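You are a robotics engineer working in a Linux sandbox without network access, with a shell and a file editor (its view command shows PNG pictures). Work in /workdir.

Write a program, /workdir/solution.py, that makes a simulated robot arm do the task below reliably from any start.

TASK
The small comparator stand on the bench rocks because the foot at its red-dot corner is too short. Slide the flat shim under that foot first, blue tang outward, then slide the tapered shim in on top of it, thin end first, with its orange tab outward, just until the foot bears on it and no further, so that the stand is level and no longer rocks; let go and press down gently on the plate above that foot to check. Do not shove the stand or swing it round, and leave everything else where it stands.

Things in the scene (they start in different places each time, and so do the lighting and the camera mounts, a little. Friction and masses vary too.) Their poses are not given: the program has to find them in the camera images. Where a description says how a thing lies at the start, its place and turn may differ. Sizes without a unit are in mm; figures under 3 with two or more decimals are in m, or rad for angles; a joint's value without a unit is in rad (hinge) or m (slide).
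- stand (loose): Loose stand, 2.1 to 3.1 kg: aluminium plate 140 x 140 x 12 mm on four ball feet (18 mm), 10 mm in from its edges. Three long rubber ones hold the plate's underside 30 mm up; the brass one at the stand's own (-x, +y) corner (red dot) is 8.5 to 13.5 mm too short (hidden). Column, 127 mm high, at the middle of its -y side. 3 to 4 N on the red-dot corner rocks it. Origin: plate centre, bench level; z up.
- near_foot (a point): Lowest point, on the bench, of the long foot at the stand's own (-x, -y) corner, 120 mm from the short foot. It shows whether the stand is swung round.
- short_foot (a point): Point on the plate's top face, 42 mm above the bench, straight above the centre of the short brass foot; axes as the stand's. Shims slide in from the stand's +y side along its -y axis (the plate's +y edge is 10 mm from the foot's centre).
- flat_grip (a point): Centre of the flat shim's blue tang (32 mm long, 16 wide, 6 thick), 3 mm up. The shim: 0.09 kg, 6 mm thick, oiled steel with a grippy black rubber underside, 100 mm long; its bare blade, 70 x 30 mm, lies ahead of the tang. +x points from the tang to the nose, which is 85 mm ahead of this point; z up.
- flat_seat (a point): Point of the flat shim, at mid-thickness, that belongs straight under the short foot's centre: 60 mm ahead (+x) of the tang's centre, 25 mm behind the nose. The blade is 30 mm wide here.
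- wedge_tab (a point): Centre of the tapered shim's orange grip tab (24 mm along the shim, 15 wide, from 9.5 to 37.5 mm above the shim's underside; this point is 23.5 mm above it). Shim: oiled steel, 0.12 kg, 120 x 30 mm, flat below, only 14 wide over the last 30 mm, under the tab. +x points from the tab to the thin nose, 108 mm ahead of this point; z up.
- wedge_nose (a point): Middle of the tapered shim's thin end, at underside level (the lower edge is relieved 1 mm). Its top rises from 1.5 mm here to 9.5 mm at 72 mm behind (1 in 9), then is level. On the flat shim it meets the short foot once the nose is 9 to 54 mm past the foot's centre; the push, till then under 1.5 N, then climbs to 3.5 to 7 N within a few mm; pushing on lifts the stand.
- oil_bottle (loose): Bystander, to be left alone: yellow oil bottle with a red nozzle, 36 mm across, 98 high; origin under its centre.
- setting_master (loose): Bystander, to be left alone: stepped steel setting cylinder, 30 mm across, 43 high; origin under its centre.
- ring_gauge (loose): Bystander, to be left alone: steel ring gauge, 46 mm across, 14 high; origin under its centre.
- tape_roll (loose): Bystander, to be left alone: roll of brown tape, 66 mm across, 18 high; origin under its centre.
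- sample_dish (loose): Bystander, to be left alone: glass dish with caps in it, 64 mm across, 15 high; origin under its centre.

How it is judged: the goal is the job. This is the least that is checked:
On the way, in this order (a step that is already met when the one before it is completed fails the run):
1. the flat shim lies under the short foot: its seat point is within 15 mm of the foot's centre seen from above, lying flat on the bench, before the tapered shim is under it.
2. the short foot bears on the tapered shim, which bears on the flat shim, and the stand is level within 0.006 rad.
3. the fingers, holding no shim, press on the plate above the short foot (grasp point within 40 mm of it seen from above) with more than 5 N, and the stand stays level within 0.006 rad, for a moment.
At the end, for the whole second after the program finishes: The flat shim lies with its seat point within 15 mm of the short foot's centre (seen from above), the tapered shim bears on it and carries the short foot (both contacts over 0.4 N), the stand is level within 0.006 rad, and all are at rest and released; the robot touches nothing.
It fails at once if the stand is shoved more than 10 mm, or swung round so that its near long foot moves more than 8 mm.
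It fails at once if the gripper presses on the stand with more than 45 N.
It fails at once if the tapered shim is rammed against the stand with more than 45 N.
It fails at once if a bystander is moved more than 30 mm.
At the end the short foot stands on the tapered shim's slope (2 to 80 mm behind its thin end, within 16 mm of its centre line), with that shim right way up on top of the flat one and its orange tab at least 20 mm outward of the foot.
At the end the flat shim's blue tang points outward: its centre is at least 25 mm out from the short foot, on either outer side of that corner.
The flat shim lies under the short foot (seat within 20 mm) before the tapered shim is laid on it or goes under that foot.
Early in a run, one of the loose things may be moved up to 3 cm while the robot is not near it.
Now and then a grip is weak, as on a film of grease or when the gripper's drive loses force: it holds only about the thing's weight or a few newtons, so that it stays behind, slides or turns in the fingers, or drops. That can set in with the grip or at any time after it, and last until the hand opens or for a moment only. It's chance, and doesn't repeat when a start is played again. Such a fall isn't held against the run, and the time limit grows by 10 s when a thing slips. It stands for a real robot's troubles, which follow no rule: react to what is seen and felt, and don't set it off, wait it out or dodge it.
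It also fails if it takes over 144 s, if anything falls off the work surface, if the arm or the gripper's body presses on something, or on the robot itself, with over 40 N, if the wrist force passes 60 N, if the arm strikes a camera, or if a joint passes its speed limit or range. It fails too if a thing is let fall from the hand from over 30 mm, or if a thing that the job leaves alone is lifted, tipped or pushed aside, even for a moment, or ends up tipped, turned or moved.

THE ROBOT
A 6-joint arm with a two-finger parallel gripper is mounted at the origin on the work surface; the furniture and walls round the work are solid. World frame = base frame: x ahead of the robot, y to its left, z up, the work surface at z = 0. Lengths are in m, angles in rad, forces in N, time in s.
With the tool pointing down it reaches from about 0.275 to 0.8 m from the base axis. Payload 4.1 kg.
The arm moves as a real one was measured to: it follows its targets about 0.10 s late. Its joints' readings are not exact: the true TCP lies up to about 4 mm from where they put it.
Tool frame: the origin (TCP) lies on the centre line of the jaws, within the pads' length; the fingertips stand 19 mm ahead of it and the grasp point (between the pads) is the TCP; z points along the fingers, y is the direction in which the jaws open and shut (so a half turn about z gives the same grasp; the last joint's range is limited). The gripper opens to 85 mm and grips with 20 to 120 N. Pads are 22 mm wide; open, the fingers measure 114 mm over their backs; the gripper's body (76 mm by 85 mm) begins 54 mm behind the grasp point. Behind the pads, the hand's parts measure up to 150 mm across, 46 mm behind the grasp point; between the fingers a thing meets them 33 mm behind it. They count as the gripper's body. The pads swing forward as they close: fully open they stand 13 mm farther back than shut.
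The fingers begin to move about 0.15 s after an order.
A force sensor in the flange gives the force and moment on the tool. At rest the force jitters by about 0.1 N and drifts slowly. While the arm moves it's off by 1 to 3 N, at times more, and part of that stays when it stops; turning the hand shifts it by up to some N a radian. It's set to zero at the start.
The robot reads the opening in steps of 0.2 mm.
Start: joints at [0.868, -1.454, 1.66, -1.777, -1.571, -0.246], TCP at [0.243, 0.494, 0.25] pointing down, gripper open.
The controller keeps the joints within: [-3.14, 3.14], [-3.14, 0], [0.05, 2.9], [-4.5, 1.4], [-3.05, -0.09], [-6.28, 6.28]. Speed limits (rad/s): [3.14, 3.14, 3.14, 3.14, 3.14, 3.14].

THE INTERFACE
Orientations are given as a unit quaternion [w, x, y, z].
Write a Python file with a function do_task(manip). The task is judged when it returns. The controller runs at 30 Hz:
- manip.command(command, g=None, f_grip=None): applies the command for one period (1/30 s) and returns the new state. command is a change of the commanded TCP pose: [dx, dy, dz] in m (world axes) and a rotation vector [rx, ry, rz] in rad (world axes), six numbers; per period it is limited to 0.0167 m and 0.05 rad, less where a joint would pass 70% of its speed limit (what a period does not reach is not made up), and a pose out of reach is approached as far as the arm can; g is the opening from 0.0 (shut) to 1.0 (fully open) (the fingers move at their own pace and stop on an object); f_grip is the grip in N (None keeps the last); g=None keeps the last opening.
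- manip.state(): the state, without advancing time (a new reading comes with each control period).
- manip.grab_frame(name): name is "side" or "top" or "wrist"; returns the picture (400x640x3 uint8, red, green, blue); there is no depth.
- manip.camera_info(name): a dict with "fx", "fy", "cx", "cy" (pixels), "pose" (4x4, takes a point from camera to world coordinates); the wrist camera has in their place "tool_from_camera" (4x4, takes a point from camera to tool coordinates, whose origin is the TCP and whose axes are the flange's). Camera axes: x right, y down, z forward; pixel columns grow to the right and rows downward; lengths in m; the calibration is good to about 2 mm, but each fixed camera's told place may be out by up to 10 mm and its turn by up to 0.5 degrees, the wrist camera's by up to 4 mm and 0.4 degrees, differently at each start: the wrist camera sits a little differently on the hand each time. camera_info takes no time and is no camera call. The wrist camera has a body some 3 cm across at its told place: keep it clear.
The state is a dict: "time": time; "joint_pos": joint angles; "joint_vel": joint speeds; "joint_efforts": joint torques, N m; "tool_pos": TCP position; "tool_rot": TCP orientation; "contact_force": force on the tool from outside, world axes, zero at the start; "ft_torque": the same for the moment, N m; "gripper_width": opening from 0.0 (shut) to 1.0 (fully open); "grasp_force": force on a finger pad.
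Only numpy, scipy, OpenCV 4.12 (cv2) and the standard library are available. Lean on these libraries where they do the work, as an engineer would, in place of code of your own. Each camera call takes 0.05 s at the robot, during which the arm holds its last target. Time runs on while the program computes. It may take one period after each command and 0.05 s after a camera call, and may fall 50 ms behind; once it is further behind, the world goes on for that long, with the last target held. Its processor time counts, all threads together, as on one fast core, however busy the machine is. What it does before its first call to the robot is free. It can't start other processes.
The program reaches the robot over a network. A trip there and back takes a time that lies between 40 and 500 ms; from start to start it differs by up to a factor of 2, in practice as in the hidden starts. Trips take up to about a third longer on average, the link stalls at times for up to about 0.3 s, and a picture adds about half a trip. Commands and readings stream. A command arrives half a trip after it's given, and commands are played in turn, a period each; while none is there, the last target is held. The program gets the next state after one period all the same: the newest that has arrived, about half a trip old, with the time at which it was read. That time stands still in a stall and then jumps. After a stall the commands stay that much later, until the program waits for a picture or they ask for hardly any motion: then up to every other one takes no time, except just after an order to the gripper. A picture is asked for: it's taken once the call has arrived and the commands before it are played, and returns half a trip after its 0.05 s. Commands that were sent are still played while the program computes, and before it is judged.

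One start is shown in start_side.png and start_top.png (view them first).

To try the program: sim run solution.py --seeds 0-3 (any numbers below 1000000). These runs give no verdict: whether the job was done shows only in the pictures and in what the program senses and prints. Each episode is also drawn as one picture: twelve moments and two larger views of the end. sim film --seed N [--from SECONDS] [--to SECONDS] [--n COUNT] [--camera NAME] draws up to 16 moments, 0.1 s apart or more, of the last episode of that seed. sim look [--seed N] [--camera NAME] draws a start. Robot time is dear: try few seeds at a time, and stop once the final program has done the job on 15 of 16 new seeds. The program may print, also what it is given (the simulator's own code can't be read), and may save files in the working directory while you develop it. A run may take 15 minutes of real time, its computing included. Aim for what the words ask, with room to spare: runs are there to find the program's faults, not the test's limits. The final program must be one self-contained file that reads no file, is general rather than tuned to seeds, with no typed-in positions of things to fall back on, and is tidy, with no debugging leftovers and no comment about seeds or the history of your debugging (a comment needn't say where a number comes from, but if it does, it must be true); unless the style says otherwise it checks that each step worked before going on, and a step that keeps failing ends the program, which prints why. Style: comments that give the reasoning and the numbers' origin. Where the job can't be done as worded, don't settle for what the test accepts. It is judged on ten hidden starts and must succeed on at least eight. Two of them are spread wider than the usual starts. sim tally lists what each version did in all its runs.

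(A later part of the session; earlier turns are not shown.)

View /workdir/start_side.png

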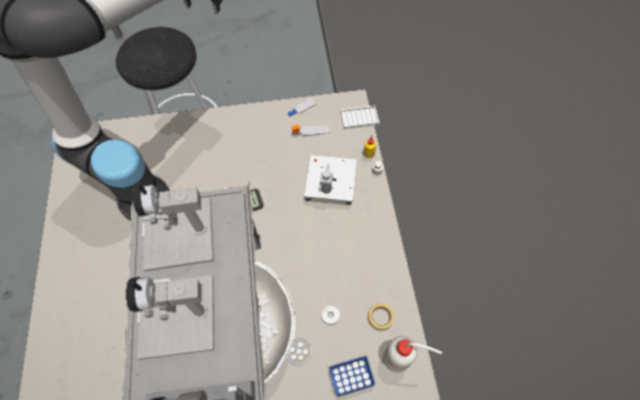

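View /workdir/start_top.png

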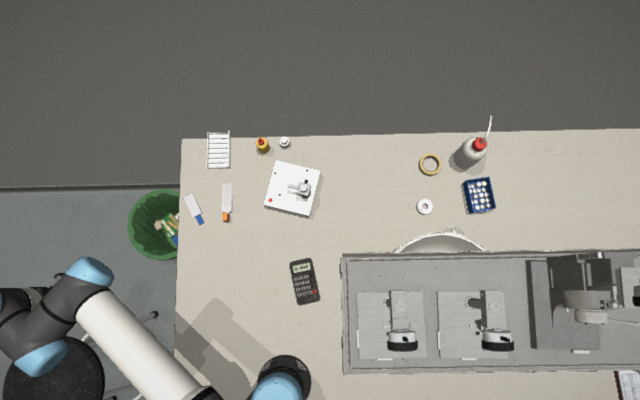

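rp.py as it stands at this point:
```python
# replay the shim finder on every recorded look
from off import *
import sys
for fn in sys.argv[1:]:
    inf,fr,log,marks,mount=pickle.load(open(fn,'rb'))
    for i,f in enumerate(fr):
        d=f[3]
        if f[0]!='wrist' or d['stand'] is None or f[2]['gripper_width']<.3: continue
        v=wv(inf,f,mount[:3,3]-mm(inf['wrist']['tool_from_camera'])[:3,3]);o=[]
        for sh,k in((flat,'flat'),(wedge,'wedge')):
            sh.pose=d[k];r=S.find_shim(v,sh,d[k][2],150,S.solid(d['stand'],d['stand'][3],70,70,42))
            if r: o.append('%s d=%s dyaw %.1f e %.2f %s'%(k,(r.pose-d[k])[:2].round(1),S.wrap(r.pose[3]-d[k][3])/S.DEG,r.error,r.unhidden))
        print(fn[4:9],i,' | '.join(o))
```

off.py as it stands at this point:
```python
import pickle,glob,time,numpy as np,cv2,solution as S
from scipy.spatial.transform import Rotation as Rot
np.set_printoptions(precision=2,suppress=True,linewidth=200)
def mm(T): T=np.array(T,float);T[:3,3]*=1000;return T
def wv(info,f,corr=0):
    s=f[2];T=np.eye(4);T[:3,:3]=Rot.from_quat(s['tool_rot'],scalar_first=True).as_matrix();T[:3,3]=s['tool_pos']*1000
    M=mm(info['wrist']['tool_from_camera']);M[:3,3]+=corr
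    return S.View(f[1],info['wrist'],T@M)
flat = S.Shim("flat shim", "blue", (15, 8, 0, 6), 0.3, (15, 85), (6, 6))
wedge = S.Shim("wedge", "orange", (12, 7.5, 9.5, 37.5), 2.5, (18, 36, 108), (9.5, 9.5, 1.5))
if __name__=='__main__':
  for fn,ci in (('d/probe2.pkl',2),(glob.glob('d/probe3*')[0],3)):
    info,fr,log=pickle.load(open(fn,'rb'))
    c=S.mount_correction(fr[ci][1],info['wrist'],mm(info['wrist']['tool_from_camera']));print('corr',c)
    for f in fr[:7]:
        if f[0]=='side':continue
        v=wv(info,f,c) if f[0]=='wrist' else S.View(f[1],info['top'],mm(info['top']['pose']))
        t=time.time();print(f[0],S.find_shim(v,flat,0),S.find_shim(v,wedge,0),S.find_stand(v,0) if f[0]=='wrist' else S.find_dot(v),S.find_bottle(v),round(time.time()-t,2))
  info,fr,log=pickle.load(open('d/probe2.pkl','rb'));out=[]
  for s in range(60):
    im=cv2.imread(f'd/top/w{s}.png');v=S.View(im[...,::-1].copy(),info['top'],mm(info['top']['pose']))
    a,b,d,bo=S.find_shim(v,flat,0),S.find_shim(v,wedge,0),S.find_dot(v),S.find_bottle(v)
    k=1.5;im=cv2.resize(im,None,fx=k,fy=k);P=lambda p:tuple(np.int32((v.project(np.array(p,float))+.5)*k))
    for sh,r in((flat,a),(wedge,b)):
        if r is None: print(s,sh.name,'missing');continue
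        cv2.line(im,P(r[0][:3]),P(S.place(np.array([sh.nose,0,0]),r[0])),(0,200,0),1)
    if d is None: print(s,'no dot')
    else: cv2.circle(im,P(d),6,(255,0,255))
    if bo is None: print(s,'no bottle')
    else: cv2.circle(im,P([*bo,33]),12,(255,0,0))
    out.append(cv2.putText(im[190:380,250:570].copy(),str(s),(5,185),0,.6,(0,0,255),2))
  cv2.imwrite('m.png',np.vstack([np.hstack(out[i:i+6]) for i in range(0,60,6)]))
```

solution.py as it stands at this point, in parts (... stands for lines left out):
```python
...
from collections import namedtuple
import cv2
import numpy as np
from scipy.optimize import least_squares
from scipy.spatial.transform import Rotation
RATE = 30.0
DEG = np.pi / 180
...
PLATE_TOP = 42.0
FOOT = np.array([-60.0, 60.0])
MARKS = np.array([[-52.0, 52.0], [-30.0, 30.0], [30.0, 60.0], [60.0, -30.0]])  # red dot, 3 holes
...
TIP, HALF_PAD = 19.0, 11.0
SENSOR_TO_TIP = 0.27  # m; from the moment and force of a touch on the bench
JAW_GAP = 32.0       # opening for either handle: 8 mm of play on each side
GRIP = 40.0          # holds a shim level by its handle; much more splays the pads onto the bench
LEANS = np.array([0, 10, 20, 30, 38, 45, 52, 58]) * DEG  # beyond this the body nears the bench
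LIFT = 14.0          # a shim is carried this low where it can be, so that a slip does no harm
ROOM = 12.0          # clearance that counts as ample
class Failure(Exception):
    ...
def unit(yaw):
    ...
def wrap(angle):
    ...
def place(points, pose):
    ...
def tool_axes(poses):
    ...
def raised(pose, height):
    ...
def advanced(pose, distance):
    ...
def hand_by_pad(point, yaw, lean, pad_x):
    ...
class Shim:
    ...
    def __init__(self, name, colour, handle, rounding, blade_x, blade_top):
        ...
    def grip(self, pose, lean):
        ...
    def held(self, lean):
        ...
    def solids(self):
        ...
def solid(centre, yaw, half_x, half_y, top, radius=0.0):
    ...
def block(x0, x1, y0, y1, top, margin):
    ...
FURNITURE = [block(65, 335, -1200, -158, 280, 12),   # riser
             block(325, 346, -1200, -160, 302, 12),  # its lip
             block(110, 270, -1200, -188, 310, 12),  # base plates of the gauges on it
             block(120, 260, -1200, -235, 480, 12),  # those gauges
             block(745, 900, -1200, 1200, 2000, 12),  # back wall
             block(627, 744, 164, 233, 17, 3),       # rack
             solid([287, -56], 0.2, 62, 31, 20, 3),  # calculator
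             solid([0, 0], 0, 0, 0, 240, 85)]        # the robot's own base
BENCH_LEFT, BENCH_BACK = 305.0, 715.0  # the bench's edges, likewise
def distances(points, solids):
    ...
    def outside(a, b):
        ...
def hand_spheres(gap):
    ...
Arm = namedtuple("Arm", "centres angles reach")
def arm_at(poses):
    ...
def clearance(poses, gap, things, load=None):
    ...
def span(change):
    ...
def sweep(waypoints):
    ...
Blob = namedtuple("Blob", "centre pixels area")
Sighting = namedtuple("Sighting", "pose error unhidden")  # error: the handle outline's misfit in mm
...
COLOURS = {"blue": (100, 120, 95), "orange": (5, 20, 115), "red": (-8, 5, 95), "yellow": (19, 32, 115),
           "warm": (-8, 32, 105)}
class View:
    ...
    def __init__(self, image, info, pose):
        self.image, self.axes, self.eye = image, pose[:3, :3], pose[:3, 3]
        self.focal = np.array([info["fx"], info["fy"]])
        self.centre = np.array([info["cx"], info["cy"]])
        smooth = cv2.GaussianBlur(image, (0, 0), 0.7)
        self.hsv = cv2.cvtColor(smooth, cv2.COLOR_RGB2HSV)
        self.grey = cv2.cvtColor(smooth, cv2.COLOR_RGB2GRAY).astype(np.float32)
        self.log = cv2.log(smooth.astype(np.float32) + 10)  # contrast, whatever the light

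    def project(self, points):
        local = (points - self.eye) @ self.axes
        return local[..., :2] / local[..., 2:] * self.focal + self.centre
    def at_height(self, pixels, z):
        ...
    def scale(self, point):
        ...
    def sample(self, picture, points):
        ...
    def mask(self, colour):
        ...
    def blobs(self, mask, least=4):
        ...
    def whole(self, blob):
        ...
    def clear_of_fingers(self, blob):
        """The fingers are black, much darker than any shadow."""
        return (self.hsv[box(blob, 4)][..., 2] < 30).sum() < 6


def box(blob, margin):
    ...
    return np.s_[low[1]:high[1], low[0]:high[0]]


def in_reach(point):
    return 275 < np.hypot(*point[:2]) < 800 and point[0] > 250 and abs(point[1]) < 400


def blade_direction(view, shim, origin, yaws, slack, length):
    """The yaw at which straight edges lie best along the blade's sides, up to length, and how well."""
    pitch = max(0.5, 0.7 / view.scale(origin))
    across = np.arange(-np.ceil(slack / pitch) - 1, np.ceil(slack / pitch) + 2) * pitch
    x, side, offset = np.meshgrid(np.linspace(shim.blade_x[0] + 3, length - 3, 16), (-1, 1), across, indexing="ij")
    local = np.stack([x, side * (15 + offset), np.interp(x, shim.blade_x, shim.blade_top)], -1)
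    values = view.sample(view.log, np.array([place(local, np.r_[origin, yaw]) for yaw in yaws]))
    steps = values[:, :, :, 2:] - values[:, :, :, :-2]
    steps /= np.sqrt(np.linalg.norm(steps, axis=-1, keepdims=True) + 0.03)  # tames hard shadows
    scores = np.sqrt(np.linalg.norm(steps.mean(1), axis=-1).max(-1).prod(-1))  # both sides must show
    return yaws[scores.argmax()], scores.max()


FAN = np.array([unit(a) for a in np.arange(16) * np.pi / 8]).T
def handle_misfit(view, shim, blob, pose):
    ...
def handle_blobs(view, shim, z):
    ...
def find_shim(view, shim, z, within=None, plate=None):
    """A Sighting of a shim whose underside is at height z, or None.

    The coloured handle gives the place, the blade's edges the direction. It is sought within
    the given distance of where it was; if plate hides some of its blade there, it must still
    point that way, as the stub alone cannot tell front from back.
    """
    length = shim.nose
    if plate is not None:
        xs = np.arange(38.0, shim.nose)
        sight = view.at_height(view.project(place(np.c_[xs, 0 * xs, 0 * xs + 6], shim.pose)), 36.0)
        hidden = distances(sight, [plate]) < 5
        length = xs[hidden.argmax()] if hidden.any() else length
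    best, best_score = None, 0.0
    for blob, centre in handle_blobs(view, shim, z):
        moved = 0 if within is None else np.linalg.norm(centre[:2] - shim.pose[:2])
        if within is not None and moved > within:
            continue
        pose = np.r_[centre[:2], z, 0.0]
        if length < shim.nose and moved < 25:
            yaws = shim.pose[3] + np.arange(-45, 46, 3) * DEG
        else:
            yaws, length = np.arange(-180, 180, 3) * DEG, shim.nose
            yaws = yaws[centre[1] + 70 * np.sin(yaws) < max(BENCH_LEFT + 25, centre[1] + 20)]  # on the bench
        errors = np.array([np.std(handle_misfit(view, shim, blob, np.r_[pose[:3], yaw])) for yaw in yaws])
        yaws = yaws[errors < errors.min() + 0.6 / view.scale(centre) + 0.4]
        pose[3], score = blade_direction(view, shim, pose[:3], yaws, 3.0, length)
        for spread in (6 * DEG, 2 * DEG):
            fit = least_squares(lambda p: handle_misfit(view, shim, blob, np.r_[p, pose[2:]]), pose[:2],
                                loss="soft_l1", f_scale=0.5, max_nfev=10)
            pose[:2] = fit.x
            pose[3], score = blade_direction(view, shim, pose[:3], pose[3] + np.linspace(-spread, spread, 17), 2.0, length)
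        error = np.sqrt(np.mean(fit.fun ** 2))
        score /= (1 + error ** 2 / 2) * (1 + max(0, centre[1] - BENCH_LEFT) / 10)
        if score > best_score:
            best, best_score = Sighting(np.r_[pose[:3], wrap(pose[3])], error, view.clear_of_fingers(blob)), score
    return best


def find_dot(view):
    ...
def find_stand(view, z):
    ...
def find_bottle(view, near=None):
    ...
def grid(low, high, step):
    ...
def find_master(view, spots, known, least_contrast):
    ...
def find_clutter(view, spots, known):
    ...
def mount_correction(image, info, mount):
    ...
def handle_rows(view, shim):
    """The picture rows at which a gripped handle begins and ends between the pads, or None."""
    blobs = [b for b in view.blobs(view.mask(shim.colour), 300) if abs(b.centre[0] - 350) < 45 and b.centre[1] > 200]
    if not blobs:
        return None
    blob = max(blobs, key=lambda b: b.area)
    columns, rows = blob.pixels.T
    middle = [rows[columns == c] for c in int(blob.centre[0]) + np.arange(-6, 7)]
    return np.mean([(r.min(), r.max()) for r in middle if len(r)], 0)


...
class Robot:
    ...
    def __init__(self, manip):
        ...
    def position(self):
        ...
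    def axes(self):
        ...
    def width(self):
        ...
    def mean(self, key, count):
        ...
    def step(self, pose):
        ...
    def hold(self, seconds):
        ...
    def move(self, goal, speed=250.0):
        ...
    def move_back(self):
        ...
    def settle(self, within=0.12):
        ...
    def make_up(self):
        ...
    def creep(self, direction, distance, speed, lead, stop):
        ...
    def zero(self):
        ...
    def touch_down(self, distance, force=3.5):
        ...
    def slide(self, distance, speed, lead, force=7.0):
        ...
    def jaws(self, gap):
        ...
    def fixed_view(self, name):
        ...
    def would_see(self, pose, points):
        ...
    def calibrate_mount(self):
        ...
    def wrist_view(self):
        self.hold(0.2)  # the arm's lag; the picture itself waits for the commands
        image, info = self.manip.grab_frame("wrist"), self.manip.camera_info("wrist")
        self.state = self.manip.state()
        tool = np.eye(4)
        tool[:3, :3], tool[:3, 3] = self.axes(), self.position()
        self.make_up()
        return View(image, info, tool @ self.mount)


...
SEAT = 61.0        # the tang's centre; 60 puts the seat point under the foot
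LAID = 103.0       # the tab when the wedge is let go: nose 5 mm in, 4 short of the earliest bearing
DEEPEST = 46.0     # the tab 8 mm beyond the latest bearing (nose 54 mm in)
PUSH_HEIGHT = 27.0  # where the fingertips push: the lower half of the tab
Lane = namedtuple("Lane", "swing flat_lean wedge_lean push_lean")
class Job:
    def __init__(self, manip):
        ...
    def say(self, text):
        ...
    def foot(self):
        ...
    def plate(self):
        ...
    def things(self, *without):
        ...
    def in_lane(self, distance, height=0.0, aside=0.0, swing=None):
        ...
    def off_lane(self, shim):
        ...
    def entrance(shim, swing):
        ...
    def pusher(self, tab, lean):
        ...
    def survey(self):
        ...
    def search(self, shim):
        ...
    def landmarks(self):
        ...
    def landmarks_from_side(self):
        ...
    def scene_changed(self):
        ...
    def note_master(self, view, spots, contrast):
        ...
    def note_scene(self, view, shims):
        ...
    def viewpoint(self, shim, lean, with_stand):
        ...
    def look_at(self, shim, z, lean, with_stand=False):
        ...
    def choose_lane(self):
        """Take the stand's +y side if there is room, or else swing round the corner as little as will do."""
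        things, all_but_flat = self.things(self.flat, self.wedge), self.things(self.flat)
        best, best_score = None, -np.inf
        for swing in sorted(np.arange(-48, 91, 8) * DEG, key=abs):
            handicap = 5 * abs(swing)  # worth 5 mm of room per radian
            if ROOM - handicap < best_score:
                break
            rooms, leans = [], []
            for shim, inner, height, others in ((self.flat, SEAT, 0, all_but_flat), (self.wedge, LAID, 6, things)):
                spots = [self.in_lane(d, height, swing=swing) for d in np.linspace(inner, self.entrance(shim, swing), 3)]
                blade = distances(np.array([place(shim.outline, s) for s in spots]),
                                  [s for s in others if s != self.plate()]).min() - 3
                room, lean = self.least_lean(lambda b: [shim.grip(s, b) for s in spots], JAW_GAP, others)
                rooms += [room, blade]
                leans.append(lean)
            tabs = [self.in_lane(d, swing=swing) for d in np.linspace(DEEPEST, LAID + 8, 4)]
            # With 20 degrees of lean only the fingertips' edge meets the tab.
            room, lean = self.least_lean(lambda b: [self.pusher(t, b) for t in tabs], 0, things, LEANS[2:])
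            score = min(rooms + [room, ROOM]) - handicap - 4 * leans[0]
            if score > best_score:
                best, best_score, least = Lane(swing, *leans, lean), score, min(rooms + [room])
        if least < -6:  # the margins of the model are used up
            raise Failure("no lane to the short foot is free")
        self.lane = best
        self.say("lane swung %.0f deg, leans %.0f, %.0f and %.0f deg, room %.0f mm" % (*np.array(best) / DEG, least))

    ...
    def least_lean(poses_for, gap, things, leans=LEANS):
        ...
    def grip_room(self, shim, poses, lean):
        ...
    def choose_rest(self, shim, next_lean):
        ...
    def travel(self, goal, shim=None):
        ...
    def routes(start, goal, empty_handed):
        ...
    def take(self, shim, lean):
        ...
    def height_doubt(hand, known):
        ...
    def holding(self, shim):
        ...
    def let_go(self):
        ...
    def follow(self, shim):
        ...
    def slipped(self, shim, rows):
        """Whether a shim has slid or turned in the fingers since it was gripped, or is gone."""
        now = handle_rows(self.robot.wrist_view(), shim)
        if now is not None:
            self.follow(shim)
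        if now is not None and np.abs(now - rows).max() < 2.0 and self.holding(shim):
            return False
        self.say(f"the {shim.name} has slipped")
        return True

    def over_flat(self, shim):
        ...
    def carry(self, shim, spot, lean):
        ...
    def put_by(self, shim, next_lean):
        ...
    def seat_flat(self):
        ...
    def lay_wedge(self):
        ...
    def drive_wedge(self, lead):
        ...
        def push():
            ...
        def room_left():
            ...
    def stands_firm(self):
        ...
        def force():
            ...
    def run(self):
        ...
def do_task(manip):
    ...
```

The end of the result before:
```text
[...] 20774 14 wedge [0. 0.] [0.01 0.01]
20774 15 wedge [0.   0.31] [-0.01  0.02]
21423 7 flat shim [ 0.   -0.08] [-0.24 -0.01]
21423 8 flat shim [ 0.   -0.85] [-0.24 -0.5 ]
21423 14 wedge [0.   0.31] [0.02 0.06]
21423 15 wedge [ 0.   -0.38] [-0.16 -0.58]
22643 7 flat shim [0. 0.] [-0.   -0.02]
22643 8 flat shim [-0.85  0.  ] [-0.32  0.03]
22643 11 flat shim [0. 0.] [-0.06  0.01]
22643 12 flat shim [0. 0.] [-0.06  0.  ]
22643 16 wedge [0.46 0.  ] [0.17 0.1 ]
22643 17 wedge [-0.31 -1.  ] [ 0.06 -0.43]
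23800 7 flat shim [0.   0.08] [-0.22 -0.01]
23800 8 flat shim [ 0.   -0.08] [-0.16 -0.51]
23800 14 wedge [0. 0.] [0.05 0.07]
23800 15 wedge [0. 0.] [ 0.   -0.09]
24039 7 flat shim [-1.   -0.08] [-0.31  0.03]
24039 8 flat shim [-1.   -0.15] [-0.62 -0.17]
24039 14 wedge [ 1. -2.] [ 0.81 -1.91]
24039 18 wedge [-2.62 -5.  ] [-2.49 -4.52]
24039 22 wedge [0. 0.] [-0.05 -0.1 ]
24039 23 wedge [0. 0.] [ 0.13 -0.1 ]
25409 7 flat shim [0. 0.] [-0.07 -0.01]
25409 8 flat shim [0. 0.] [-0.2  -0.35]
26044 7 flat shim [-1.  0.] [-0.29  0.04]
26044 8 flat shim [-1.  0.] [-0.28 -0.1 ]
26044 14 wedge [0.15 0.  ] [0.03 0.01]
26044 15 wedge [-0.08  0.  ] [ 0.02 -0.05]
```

```bash
cd /workdir && cp solution.py v11.py && python3 mock.py > mock_a.txt; python3 - <<'E'
import re
s=open('solution.py').read()
def rep(a,b):
    global s
    assert s.count(a)==1,(s.count(a),a); s=s.replace(a,b)
rep('''        self.log = cv2.log(smooth.astype(np.float32) + 10)  # contrast, whatever the light
''','''        self.log = cv2.log(smooth.astype(np.float32) + 10)  # contrast, whatever the light
        # The fingers are black, much darker than any shadow; growing them takes in their lit faces.
        black = cv2.morphologyEx((self.hsv[..., 2] < 30).astype(np.uint8), cv2.MORPH_OPEN, np.ones((5, 5)))
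        self.fingers = cv2.dilate(black, np.ones((15, 15)))
''')
rep('''        """The fingers are black, much darker than any shadow."""
        return (self''','''        """Whether next to no black borders on a blob."""
        return (self''')
rep('''    values = view.sample(view.log, np.array([place(local, np.r_[origin, yaw]) for yaw in yaws]))
    steps = values[:, :, :, 2:] - values[:, :, :, :-2]
''','''    points = np.array([place(local, np.r_[origin, yaw]) for yaw in yaws])
    values = view.sample(view.log, points)
    steps = values[:, :, :, 2:] - values[:, :, :, :-2]
    steps[view.sample(view.fingers, points[:, :, :, 1:-1]) > 0] = 0  # two fingers would pass for a blade
''')
rep('''    columns, rows = blob.pixels.T
    middle = [rows[columns == c] for c in int(blob.centre[0]) + np.arange(-6, 7)]
    return np.mean([(r.min(), r.max()) for r in middle if len(r)], 0)
''','''    column = int(blob.centre[0])
    rows = blob.pixels[np.abs(blob.pixels[:, 0] - column) < 3, 1]
    red, _, blue = view.image[:, column - 6:column + 7].mean(1).T
    tint, ends = (red - blue) / (red + blue + 1), []
    for row, inward in ((rows.min(), 1), (rows.max(), -1)):  # the tint's ramp gives a fraction of a row
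        ramp = tint.take(row + inward * np.arange(-4, 5), mode="clip")
        shares = (ramp - ramp[:2].mean()) / (ramp[-2:].mean() - ramp[:2].mean() + 1e-9)
        ends.append(row + inward * (4.5 - np.clip(shares, 0, 1).sum()))
    return np.array(ends)
''')
rep('''        if now is not None and np.abs(now - rows).max() < 2.0 and''','''        # In a firm grip the ends stay within 0.7 rows; a shim whose nose has sunk to the bench shows 1.8.
        if now is not None and np.abs(now - rows).max() < 1.2 and''')
rep('''            handicap = 5 * abs(swing)  # worth 5 mm of room per radian
''','''            handicap = 10 * abs(swing)  # worth 10 mm of room per radian
''')
open('solution.py','w').write(s)
E
python3 mock.py > mock_b.txt; paste -d'\n' mock_a.txt mock_b.txt | uniq -w 22 -u | cut -c1-200; python3 rp.py $(ls -t d/r_*.pkl | head -12) | awk '{print}' | cut -c1-150
```

```text
6 [16. 10.  0. 20.] t 63 cpu 0.1 take f 0 room 78; take f 10 room 54; take w 0 room -1
6 [ 8. 30.  0. 20.] t 63 cpu 0.1 take f 0 room 78; take f 30 room 52; take w 0 room -1
27 [48. 30. 20. 20.] t 63 cpu 0.2 take f 20 room 57; HIGH 60; take f 30 room 10; take w 20 room 57
27 [40. 20. 10. 20.] t 66 cpu 0.2 take f 0 room 78; take f 20 room 14; take w 10 room 45
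32 [32. 10.  0. 20.] t 64 cpu 0.1 take f 0 room 43; take f 10 room 54; take w 0 room 60
32 [24. 30.  0. 20.] t 64 cpu 0.1 take f 0 room 43; take f 30 room 44; take w 0 room 60
54 [32. 10. 10. 20.] t 66 cpu 0.2 take f 0 room 18; HIGH 60; take f 10 room 24; take w 10 room 61
54 [24. 10.  0. 20.] t 69 cpu 0.2 take f 0 room 18; take f 10 room 29; take w 0 room 57
55 [-8. 10.  0. 20.] t 64 cpu 0.2 take f 0 room 37; HIGH 30; take f 10 room 52; take w 0 room 78
55 [ 0. 20. 10. 20.] t 63 cpu 0.2 take f 0 room 37; HIGH 30; take f 20 room 63; take w 10 room 78
26044 4 flat d=[-3.6 -1. ] dyaw 0.5 e 0.21 True
26044 9 flat d=[-0.3 -1.5] dyaw 0.6 e 0.26 True
26044 11 flat d=[-1.   0.8] dyaw 0.2 e 0.27 True
26044 12 wedge d=[ -8.2 -18.7] dyaw 0.0 e 0.14 True
26044 16 wedge d=[-0.8 -1. ] dyaw 0.5 e 0.23 True
26044 17 wedge d=[0.2 2. ] dyaw 0.5 e 0.25 True
25409 4 flat d=[-0.2 -1.1] dyaw -0.2 e 0.24 True | wedge d=[-0.2 -0.9] dyaw -0.5 e 0.19 True
25409 9 flat d=[-0.6 -1.9] dyaw 0.4 e 0.26 True
25409 10 flat d=[0.4 0.2] dyaw -178.8 e 0.22 True
25409 11 flat d=[-0.3  0.7] dyaw -175.0 e 0.26 True
25409 12 flat d=[ 0.6 -0.4] dyaw 177.3 e 0.23 True
24039 4 flat d=[-24.1 -16.2] dyaw -0.5 e 0.28 True | wedge d=[ 1.7 -2.8] dyaw 1.7 e 0.31 True
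24039 9 flat d=[ 0.5 -1.5] dyaw -0.1 e 0.26 True
24039 11 flat d=[-0.5  0.2] dyaw 0.2 e 0.26 True
24039 12 flat d=[-1.  -1.3] dyaw -2.3 e 0.36 True | wedge d=[-1.6  2. ] dyaw -2.0 e 0.12 True
24039 15 flat d=[ 0.2 -0.1] dyaw 0.0 e 0.27 True
24039 16 flat d=[-1.2 -1.4] dyaw -2.3 e 0.43 True | wedge d=[-1.7  0.6] dyaw -0.3 e 0.11 True
24039 19 flat d=[0.1 0. ] dyaw -0.2 e 0.16 True
24039 20 flat d=[-1.4 -1.4] dyaw -2.0 e 0.39 True | wedge d=[0.2 1.1] dyaw -1.0 e 0.21 True
24039 24 wedge d=[-0.3 -0.7] dyaw 0.5 e 0.19 True
24039 25 wedge d=[-0.5  2. ] dyaw 0.5 e 0.19 True
23800 4 flat d=[-2.4 -1.3] dyaw 0.3 e 0.31 True
23800 9 flat d=[-1.6 -1.7] dyaw -0.1 e 0.26 True
23800 11 flat d=[-0.7  0.7] dyaw 1.0 e 0.41 True
23800 12 wedge d=[-1.8 -2.5] dyaw -0.8 e 0.19 True
23800 16 wedge d=[-1.3 -0.5] dyaw -0.2 e 0.27 True
23800 17 wedge d=[0.7 1.9] dyaw 0.5 e 0.24 True
22643 4 flat d=[-2.3 -1.2] dyaw 0.2 e 0.18 True
22643 9 flat d=[-0.2 -1.6] dyaw -0.3 e 0.21 True
22643 13 flat d=[-0.6  0.9] dyaw 0.5 e 0.38 True
22643 14 wedge d=[ 0.9 -1.8] dyaw 0.0 e 0.26 True
22643 18 wedge d=[-1.4 -0.5] dyaw 0.3 e 0.21 True
22643 19 wedge d=[1.  2.1] dyaw 0.3 e 0.15 True
21423 4 flat d=[-1.1 -2.2] dyaw -0.3 e 0.30 True | wedge d=[ 6.7 -2.8] dyaw 69.3 e 1.24 False
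21423 9 flat d=[-0.8 -1.8] dyaw 0.0 e 0.29 True
21423 11 flat d=[-0.7  0.8] dyaw 0.8 e 0.26 True
21423 12 wedge d=[ 0.1 -1.1] dyaw 0.3 e 0.16 True
21423 16 wedge d=[-1.  -1.1] dyaw 0.0 e 0.21 True
21423 17 wedge d=[0.3 1.6] dyaw 0.2 e 0.17 True
20774 3 flat d=[ 12.3 -17.9] dyaw 0.5 e 0.25 True
20774 7 flat d=[ 0.2 -0.8] dyaw 0.1 e 0.27 True | wedge d=[ 0.7 -0.4] dyaw 0.7 e 0.31 True
20774 11 flat d=[-0.5 -0.3] dyaw -0.5 e 0.15 True
20774 12 flat d=[ 0.2 -1. ] dyaw -0.5 e 0.29 True | wedge d=[-0.2  0.2] dyaw 0.0 e 0.18 True
20774 16 wedge d=[-0.3 -0.7] dyaw 0.0 e 0.22 True
19774 3 flat d=[ 12.3 -18.1] dyaw 0.5 e 0.31 True
19774 7 flat d=[-36.1  30.6] dyaw 0.1 e 0.18 True | wedge d=[ 1.4 -0.9] dyaw 0.3 e 0.31 True
19774 11 flat d=[-0.6 -0.3] dyaw -0.5 e 0.16 True
19774 12 flat d=[ 0.3 -1.1] dyaw -0.3 e 0.36 True | wedge d=[-0.9  0.9] dyaw 0.3 e 0.19 True
19774 16 wedge d=[-0.4 -0.8] dyaw 0.0 e 0.23 True
19774 17 wedge d=[-1.  1.] dyaw 0.0 e 0.17 True
18812 3 flat d=[-0.9 -2. ] dyaw -0.2 e 0.18 True
18812 7 flat d=[-1.7  0.2] dyaw 0.8 e 0.22 True | wedge d=[-0.3 -1.4] dyaw 1.2 e 1.79 False
18812 9 flat d=[-0.6  0.4] dyaw -0.3 e 0.29 True
17666 3 flat d=[-1.9 -2.2] dyaw -0.5 e 0.16 True
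17666 7 flat d=[ 2.4 -0.4] dyaw 0.4 e 0.39 True
17666 9 flat d=[ 1.6 -0.3] dyaw -0.8 e 0.26 True
17666 10 flat d=[-1.6 -1.3] dyaw 6.3 e 0.46 True | wedge d=[ 1.1 -3. ] dyaw 0.0 e 0.18 True
17666 14 wedge d=[ 1.6 -0.3] dyaw 0.2 e 0.26 True
17666 15 wedge d=[-1.1  0.8] dyaw 0.0 e 0.25 True
16342 3 flat d=[-1.9 -4.1] dyaw -0.5 e 0.21 True | wedge d=[-16.3   0.5] dyaw 4.2 e 0.43 True
16342 7 flat d=[ 0.4 -2.7] dyaw 0.3 e 0.28 True
16342 11 flat d=[-0.   0.3] dyaw -0.2 e 0.33 True
16342 12 wedge d=[1.2 1.7] dyaw -4.5 e 0.16 True
16342 16 wedge d=[-0.1 -0.5] dyaw -0.2 e 0.23 True
16342 17 wedge d=[0.1 0.9] dyaw 0.2 e 0.36 True
15321 3 flat d=[-0.2 -0.4] dyaw -0.5 e 0.24 True | wedge d=[ 0.5 -0.1] dyaw -0.2 e 0.56 False
15321 6 flat d=[-0.9 -1.1] dyaw 0.1 e 0.25 True | wedge d=[-0.1 -0.7] dyaw -0.8 e 0.23 True
15321 7 flat d=[-0.3 -0.7] dyaw 0.5 e 0.31 True
15321 8 flat d=[-0.3 -0.8] dyaw 0.3 e 0.28 True | wedge d=[ 0.3 -0.8] dyaw 0.3 e 0.16 True
15321 11 wedge d=[-0.5 -0.8] dyaw 0.0 e 0.28 True
15321 12 wedge d=[-0.1  1.6] dyaw 0.0 e 0.24 True
```

```bash
cd /workdir && cat > mg.py <<'E'
from off import *
import os
R=[]
for fn in sorted(glob.glob('d/r_*.pkl'),key=os.path.getmtime)[-13:]:
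    inf,fr,log,marks,mount=pickle.load(open(fn,'rb'))
    for i,f in enumerate(fr):
        d=f[3]
        if f[0]!='wrist' or d['stand'] is None or f[2]['gripper_width']<.3: continue
        v=wv(inf,f,mount[:3,3]-mm(inf['wrist']['tool_from_camera'])[:3,3])
        for sh,k in((flat,'flat'),(wedge,'wedge')):
            if np.linalg.norm(d[k][:2]-d['pose'][:2])>130 or abs(S.wrap(d[k][3]-d['pose'][3]))>.1: continue
            sh.pose=d[k];r=S.find_shim(v,sh,d[k][2],150,S.solid(d['stand'],d['stand'][3],70,70,42))
            if not r: continue
            p=r.pose
            a=S.blade_direction(v,sh,p[:3],p[3]+np.arange(-3,4,3)*S.DEG,3,sh.nose)[1]
            b=S.blade_direction(v,sh,p[:3],p[3]+np.arange(20,340,3)*S.DEG,3,sh.nose)
            R.append((round(a/b[1],2),fn[4:9],i,k,round(float(a),2),round(S.wrap(b[0]-p[3])/S.DEG),round(float(np.linalg.norm(p[:2]-S.place(np.r_[S.FOOT,0],d['stand'])[:2])))))
for r in sorted(R)[:25]: print(r)
print(len(R))
E
python3 mg.py; python3 off.py | tail -5
```

```text
(np.float32(0.97), '26044', 17, 'wedge', 0.21, -175, 71)
(np.float32(1.29), '25409', 11, 'flat', 0.41, 176, 110)
(np.float32(1.31), '22643', 9, 'flat', 0.43, 179, 109)
(np.float32(1.32), '26044', 11, 'flat', 0.37, -175, 62)
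(np.float32(1.36), '25409', 9, 'flat', 0.34, 179, 109)
(np.float32(1.37), '26044', 4, 'flat', 0.52, -166, 444)
(np.float32(1.52), '25409', 12, 'flat', 0.24, -61, 109)
(np.float32(1.54), '26044', 16, 'wedge', 0.31, -175, 102)
(np.float32(1.55), '16342', 12, 'wedge', 0.33, -175, 352)
(np.float32(1.55), '18812', 9, 'flat', 0.23, 179, 61)
(np.float32(1.59), '16342', 17, 'wedge', 0.29, -166, 65)
(np.float32(1.7), '17666', 9, 'flat', 0.49, 176, 59)
(np.float32(1.86), '21423', 9, 'flat', 0.37, 149, 109)
(np.float32(1.87), '22643', 18, 'wedge', 0.38, 116, 102)
(np.float32(1.88), '23800', 17, 'wedge', 0.28, 170, 59)
(np.float32(1.9), '16342', 16, 'wedge', 0.4, -166, 103)
(np.float32(1.9), '25409', 10, 'flat', 0.28, -70, 109)
(np.float32(1.93), '16342', 3, 'flat', 0.4, -142, 418)
(np.float32(1.98), '22643', 13, 'flat', 0.37, 116, 62)
(np.float32(2.02), '15321', 12, 'wedge', 0.32, 176, 65)
(np.float32(2.04), '17666', 15, 'wedge', 0.48, 173, 87)
(np.float32(2.04), '23800', 9, 'flat', 0.41, 149, 134)
(np.float32(2.04), '26044', 9, 'flat', 0.33, -145, 135)
(np.float32(2.14), '26044', 12, 'wedge', 0.42, 119, 377)
(np.float32(2.15), '23800', 11, 'flat', 0.36, 170, 61)
82
top Sighting(pose=array([448.86, 176.08,   0.  ,   0.  ]), error=np.float64(0.9252635545049125), unhidden=np.True_) Sighting(pose=array([425.45,  99.1 ,   0.  ,  -0.5 ]), error=np.float64(0.9363406685495016), unhidden=np.True_) [ 436.65 -142.5    42.  ] [676.33 126.98] 0.03
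wrist None None None None 0.01
wrist Sighting(pose=array([456.79, 164.72,   0.  ,   0.  ]), error=np.float64(0.3151621576472266), unhidden=np.True_) Sighting(pose=array([432.51,  86.45,   0.  ,  -0.51]), error=np.float64(0.32063243617369375), unhidden=np.True_) None None 0.04
wrist None None [ 503.35 -200.34    2.05    0.12] None 0.02
wrist Sighting(pose=array([450.28, 145.65,   0.  ,   0.  ]), error=np.float64(0.19222330110252592), unhidden=np.True_) Sighting(pose=array([434.8 ,  86.01,   0.  ,  -0.51]), error=np.float64(0.20668717086783675), unhidden=np.True_) None None 0.05
```

```bash
cd /workdir && python3 - <<'E'
s=open('solution.py').read()
def rep(a,b):
    global s
    assert s.count(a)==1,(s.count(a),a); s=s.replace(a,b)
rep('''        # The fingers are black, much darker than any shadow; growing them takes in their lit faces.
        black = cv2.morphologyEx((self.hsv[..., 2] < 30).astype(np.uint8), cv2.MORPH_OPEN, np.ones((5, 5)))
        self.fingers = cv2.dilate(black, np.ones((15, 15)))
''','''        # The fingers are much darker than any shadow and come in from the picture's lower edge.
        # Widening them by 20 pixels takes in the pads' lit faces.
        self.black = self.hsv[..., 2] < 30
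        labels = cv2.connectedComponents(self.black.astype(np.uint8))[1]
        fingers = self.black & np.isin(labels, labels[-1])
        self.fingers = cv2.dilate(fingers.astype(np.uint8), np.ones((21, 41), np.uint8))
''')
rep('''        """Whether next to no black borders on a blob."""
        return (self.hsv[box(blob, 4)][..., 2] < 30).sum() < 6''','''        return self.black[box(blob, 4)].sum() < 6''')
open('solution.py','w').write(s)
E
python3 mg.py | head -14; python3 - <<'E'
from off import *
inf,fr,log,marks,mount=pickle.load(open('d/r_26044.pkl','rb'))
t=time.time()
for _ in range(20): v=wv(inf,fr[17])
print((time.time()-t)/20)
o=[]
for i in (4,11,17):
    v=wv(inf,fr[i]);im=v.image.copy();im[v.fingers>0,0]=120;o.append(im)
cv2.imwrite('m.png',np.hstack(o)[...,::-1])
E
```

View /workdir/m.png

```text
(np.float32(0.58), '25409', 12, 'flat', 0.07, -76, 109)
(np.float32(0.8), '25409', 10, 'flat', 0.07, 62, 109)
(np.float32(0.95), '25409', 9, 'flat', 0.31, -178, 109)
(np.float32(1.17), '25409', 11, 'flat', 0.39, 176, 110)
(np.float32(1.33), '21423', 9, 'flat', 0.37, -151, 109)
(np.float32(1.37), '26044', 4, 'flat', 0.52, -166, 444)
(np.float32(1.42), '17666', 9, 'flat', 0.49, 176, 59)
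(np.float32(1.49), '26044', 17, 'wedge', 0.21, 143, 71)
(np.float32(1.55), '22643', 9, 'flat', 0.43, 176, 109)
(np.float32(1.57), '26044', 16, 'wedge', 0.31, -172, 102)
(np.float32(1.64), '18812', 9, 'flat', 0.23, -148, 61)
(np.float32(1.67), '26044', 11, 'flat', 0.37, -175, 62)
(np.float32(1.82), '17666', 7, 'flat', 0.51, 176, 109)
(np.float32(1.85), '17666', 14, 'wedge', 0.5, 173, 102)
0.002430593967437744
```

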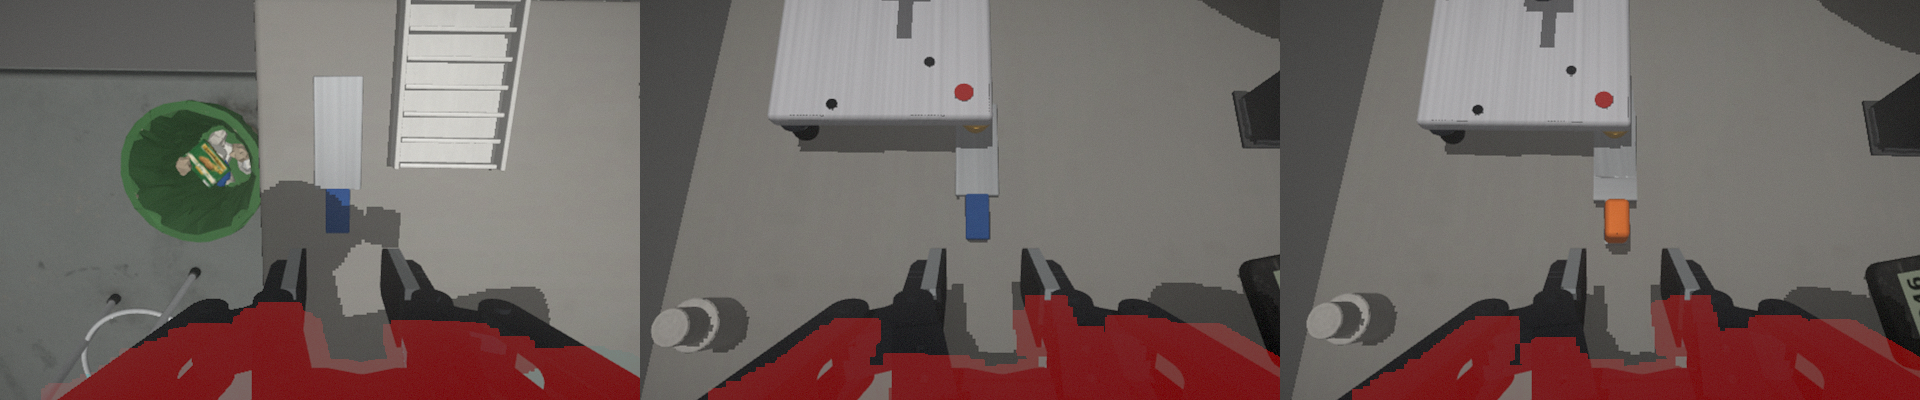

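```bash
cd /workdir && python3 - <<'E'
s=open('solution.py').read()
def rep(a,b):
    global s
    assert s.count(a)==1,(s.count(a),a); s=s.replace(a,b)
rep('''        # The fingers are much darker than any shadow and come in from the picture's lower edge.
        # Widening them by 20 pixels takes in the pads' lit faces.
        self.black = self.hsv[..., 2] < 30
        labels = cv2.connectedComponents(self.black.astype(np.uint8))[1]
        fingers = self.black & np.isin(labels, labels[-1])
        self.fingers = cv2.dilate(fingers.astype(np.uint8), np.ones((21, 41), np.uint8))
''','''        self.fingers = np.zeros(image.shape[:2], np.uint8)

    def mark_fingers(self, tool, gap):
        """Note which pixels the fingers cover, from the hand's model; tool is its 4 x 4 pose."""
        for *centre, radius in hand_spheres(gap):
            if centre[2] > -60:
                centre[2] -= 13 * (gap / 85) ** 3  # the pads stand back when open, mostly in the last part
                point = tool[:3, :3] @ centre + tool[:3, 3]
                cv2.circle(self.fingers, np.rint(self.project(point)).astype(int),
                           int((radius + 1.5) * self.scale(point)), 1, cv2.FILLED)
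''')
rep('''self.black[box(blob, 4)].sum() < 6''','''not self.fingers[box(blob, 0)].any()''')
rep('''        return View(image, info, tool @ self.mount)
''','''        view = View(image, info, tool @ self.mount)
        view.mark_fingers(tool, self.width())
        return view
''')
open('solution.py','w').write(s)
s=open('off.py').read()
rep("    return S.View(f[1],info['wrist'],T@M)","    v=S.View(f[1],info['wrist'],T@M);v.mark_fingers(T,s['gripper_width']*85);return v")
open('off.py','w').write(s)
E
python3 mg.py | head -14; python3 - <<'E'
from off import *
o=[]
for fn in('d/r_26044.pkl','d/r_25409.pkl'):
  inf,fr,log,marks,mount=pickle.load(open(fn,'rb'))
  for i in (2,4,11):
    v=wv(inf,fr[i],mount[:3,3]-mm(inf['wrist']['tool_from_camera'])[:3,3]);im=v.image.copy();im[v.fingers>0,0]=150;o.append(im)
cv2.imwrite('m.png',np.vstack([np.hstack(o[:3]),np.hstack(o[3:])])[...,::-1])
E
```

View /workdir/m.png

```text
(np.float32(0.91), '26044', 17, 'wedge', 0.21, -175, 71)
(np.float32(1.12), '23800', 17, 'wedge', 0.28, -163, 59)
(np.float32(1.14), '25409', 11, 'flat', 0.36, 176, 110)
(np.float32(1.27), '23800', 11, 'flat', 0.36, -169, 61)
(np.float32(1.29), '25409', 12, 'flat', 0.2, -76, 109)
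(np.float32(1.32), '26044', 11, 'flat', 0.37, -175, 62)
(np.float32(1.51), '22643', 19, 'wedge', 0.31, -163, 66)
(np.float32(1.53), '18812', 9, 'flat', 0.23, 179, 61)
(np.float32(1.58), '26044', 16, 'wedge', 0.31, -172, 102)
(np.float32(1.69), '15321', 12, 'wedge', 0.32, -163, 65)
(np.float32(1.7), '23800', 12, 'wedge', 0.42, -163, 397)
(np.float32(1.71), '19774', 17, 'wedge', 0.34, -163, 61)
(np.float32(1.71), '23800', 16, 'wedge', 0.39, -163, 102)
(np.float32(1.75), '19774', 12, 'wedge', 0.5, -160, 146)
```

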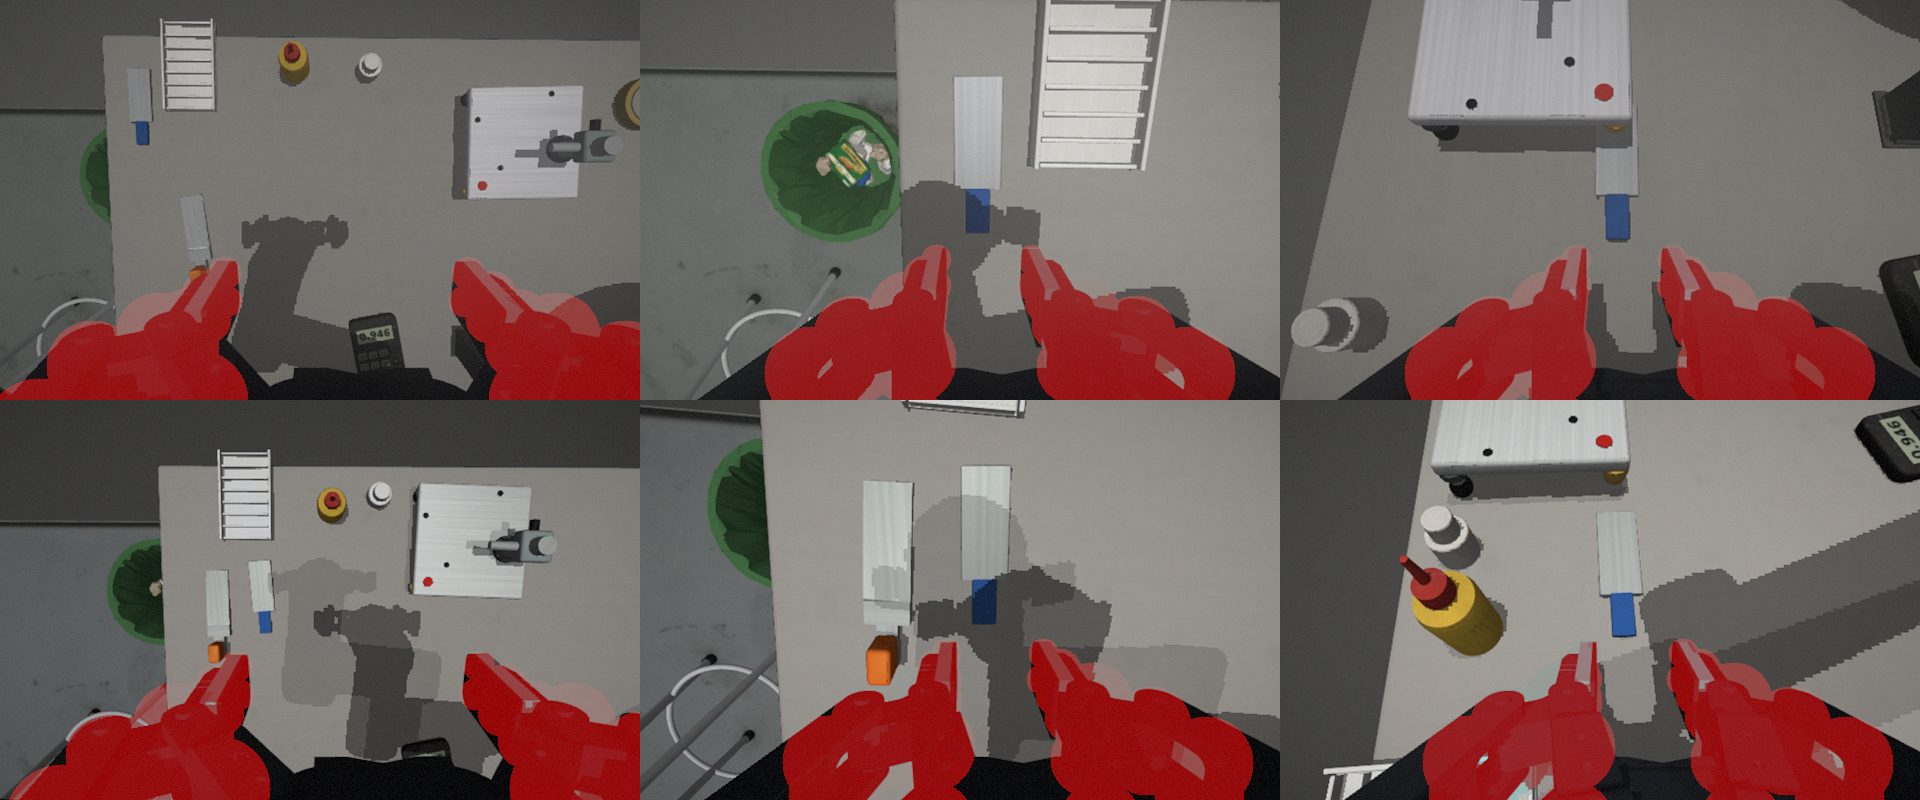

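```bash
cd /workdir && python3 - <<'E'
s=open('solution.py').read()
def rep(a,b):
    global s
    assert s.count(a)==1,(s.count(a),a); s=s.replace(a,b)
rep("int((radius + 1.5) * self.scale(point)), 1, cv2.FILLED)\n","int((radius + 3.5) * self.scale(point)), 1, cv2.FILLED)\n")
rep('''        """Note which pixels the fingers cover, from the hand's model; tool is its 4 x 4 pose."""
''','''        """Note the pixels that the fingers cover: the black ones, and those that their model covers."""
        self.fingers = cv2.dilate((self.hsv[..., 2] < 30).astype(np.uint8), np.ones((7, 7), np.uint8))
''')
rep('''def blade_direction(view, shim, origin, yaws, slack, length):''','''def blade_direction(view, shim, origin, yaws, slack, length, weights=1.0):''')
rep('''.prod(-1))  # both sides must show
''','''.prod(-1))  # both sides must show
    scores = scores * weights
''')
rep('''        pose[3], score = blade_direction(view, shim, pose[:3], yaws, 3.0, length)
''','''        # Shadows have straight edges too, so the way the shim last pointed counts for half as much again.
        weights = 1.0 if within is None else 1 + 0.5 * (np.abs(wrap(yaws - shim.pose[3])) < 20 * DEG)
        pose[3], score = blade_direction(view, shim, pose[:3], yaws, 3.0, length, weights)
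''')
open('solution.py','w').write(s)
E
python3 mg.py | head -14;  python3 rp.py $(ls -t d/r_*.pkl | head -12) | grep -E "False|dyaw -?[0-9]{2}|dyaw -?[3-9]"
```

```text
(np.float32(0.94), '25409', 12, 'flat', 0.13, -76, 109)
(np.float32(0.97), '26044', 17, 'wedge', 0.21, -175, 71)
(np.float32(1.32), '26044', 11, 'flat', 0.37, -175, 62)
(np.float32(1.51), '25409', 10, 'flat', 0.17, -58, 109)
(np.float32(1.53), '26044', 16, 'wedge', 0.31, -175, 102)
(np.float32(1.62), '18812', 9, 'flat', 0.23, -148, 61)
(np.float32(1.68), '25409', 11, 'flat', 0.39, -178, 110)
(np.float32(2.29), '23800', 11, 'flat', 0.36, -130, 61)
(np.float32(2.34), '18812', 3, 'flat', 0.5, -76, 407)
(np.float32(2.34), '23800', 12, 'wedge', 0.42, -166, 397)
(np.float32(2.66), '22643', 19, 'wedge', 0.31, -82, 66)
(np.float32(2.83), '23800', 9, 'flat', 0.41, -157, 134)
(np.float32(2.87), '18812', 7, 'flat', 0.4, -178, 111)
(np.float32(2.95), '23800', 16, 'wedge', 0.39, -115, 102)
26044 12 wedge d=[ -8.2 -18.7] dyaw 0.0 e 0.14 False
25409 4 flat d=[-0.2 -1.1] dyaw -0.2 e 0.24 True | wedge d=[-0.2 -0.9] dyaw -0.5 e 0.19 False
25409 10 flat d=[0.4 0.2] dyaw -178.5 e 0.22 True
25409 12 flat d=[ 0.6 -0.4] dyaw 176.8 e 0.19 True
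21423 4 flat d=[-1.1 -2.2] dyaw -0.3 e 0.30 True | wedge d=[ 6.7 -2.8] dyaw 71.0 e 1.14 False
18812 7 flat d=[-1.7  0.2] dyaw 0.8 e 0.22 True | wedge d=[-0.3 -1.3] dyaw 1.2 e 1.77 False
17666 10 flat d=[-1.6 -1.3] dyaw 6.3 e 0.46 True | wedge d=[ 1.1 -3. ] dyaw 0.0 e 0.18 True
16342 3 flat d=[-1.9 -4.1] dyaw -0.5 e 0.21 True | wedge d=[-16.3   0.5] dyaw 4.2 e 0.43 True
16342 12 wedge d=[1.2 1.7] dyaw -4.5 e 0.16 True
15321 3 flat d=[-0.2 -0.4] dyaw -0.5 e 0.24 True | wedge d=[ 0.5 -0.1] dyaw -0.2 e 0.56 False
```

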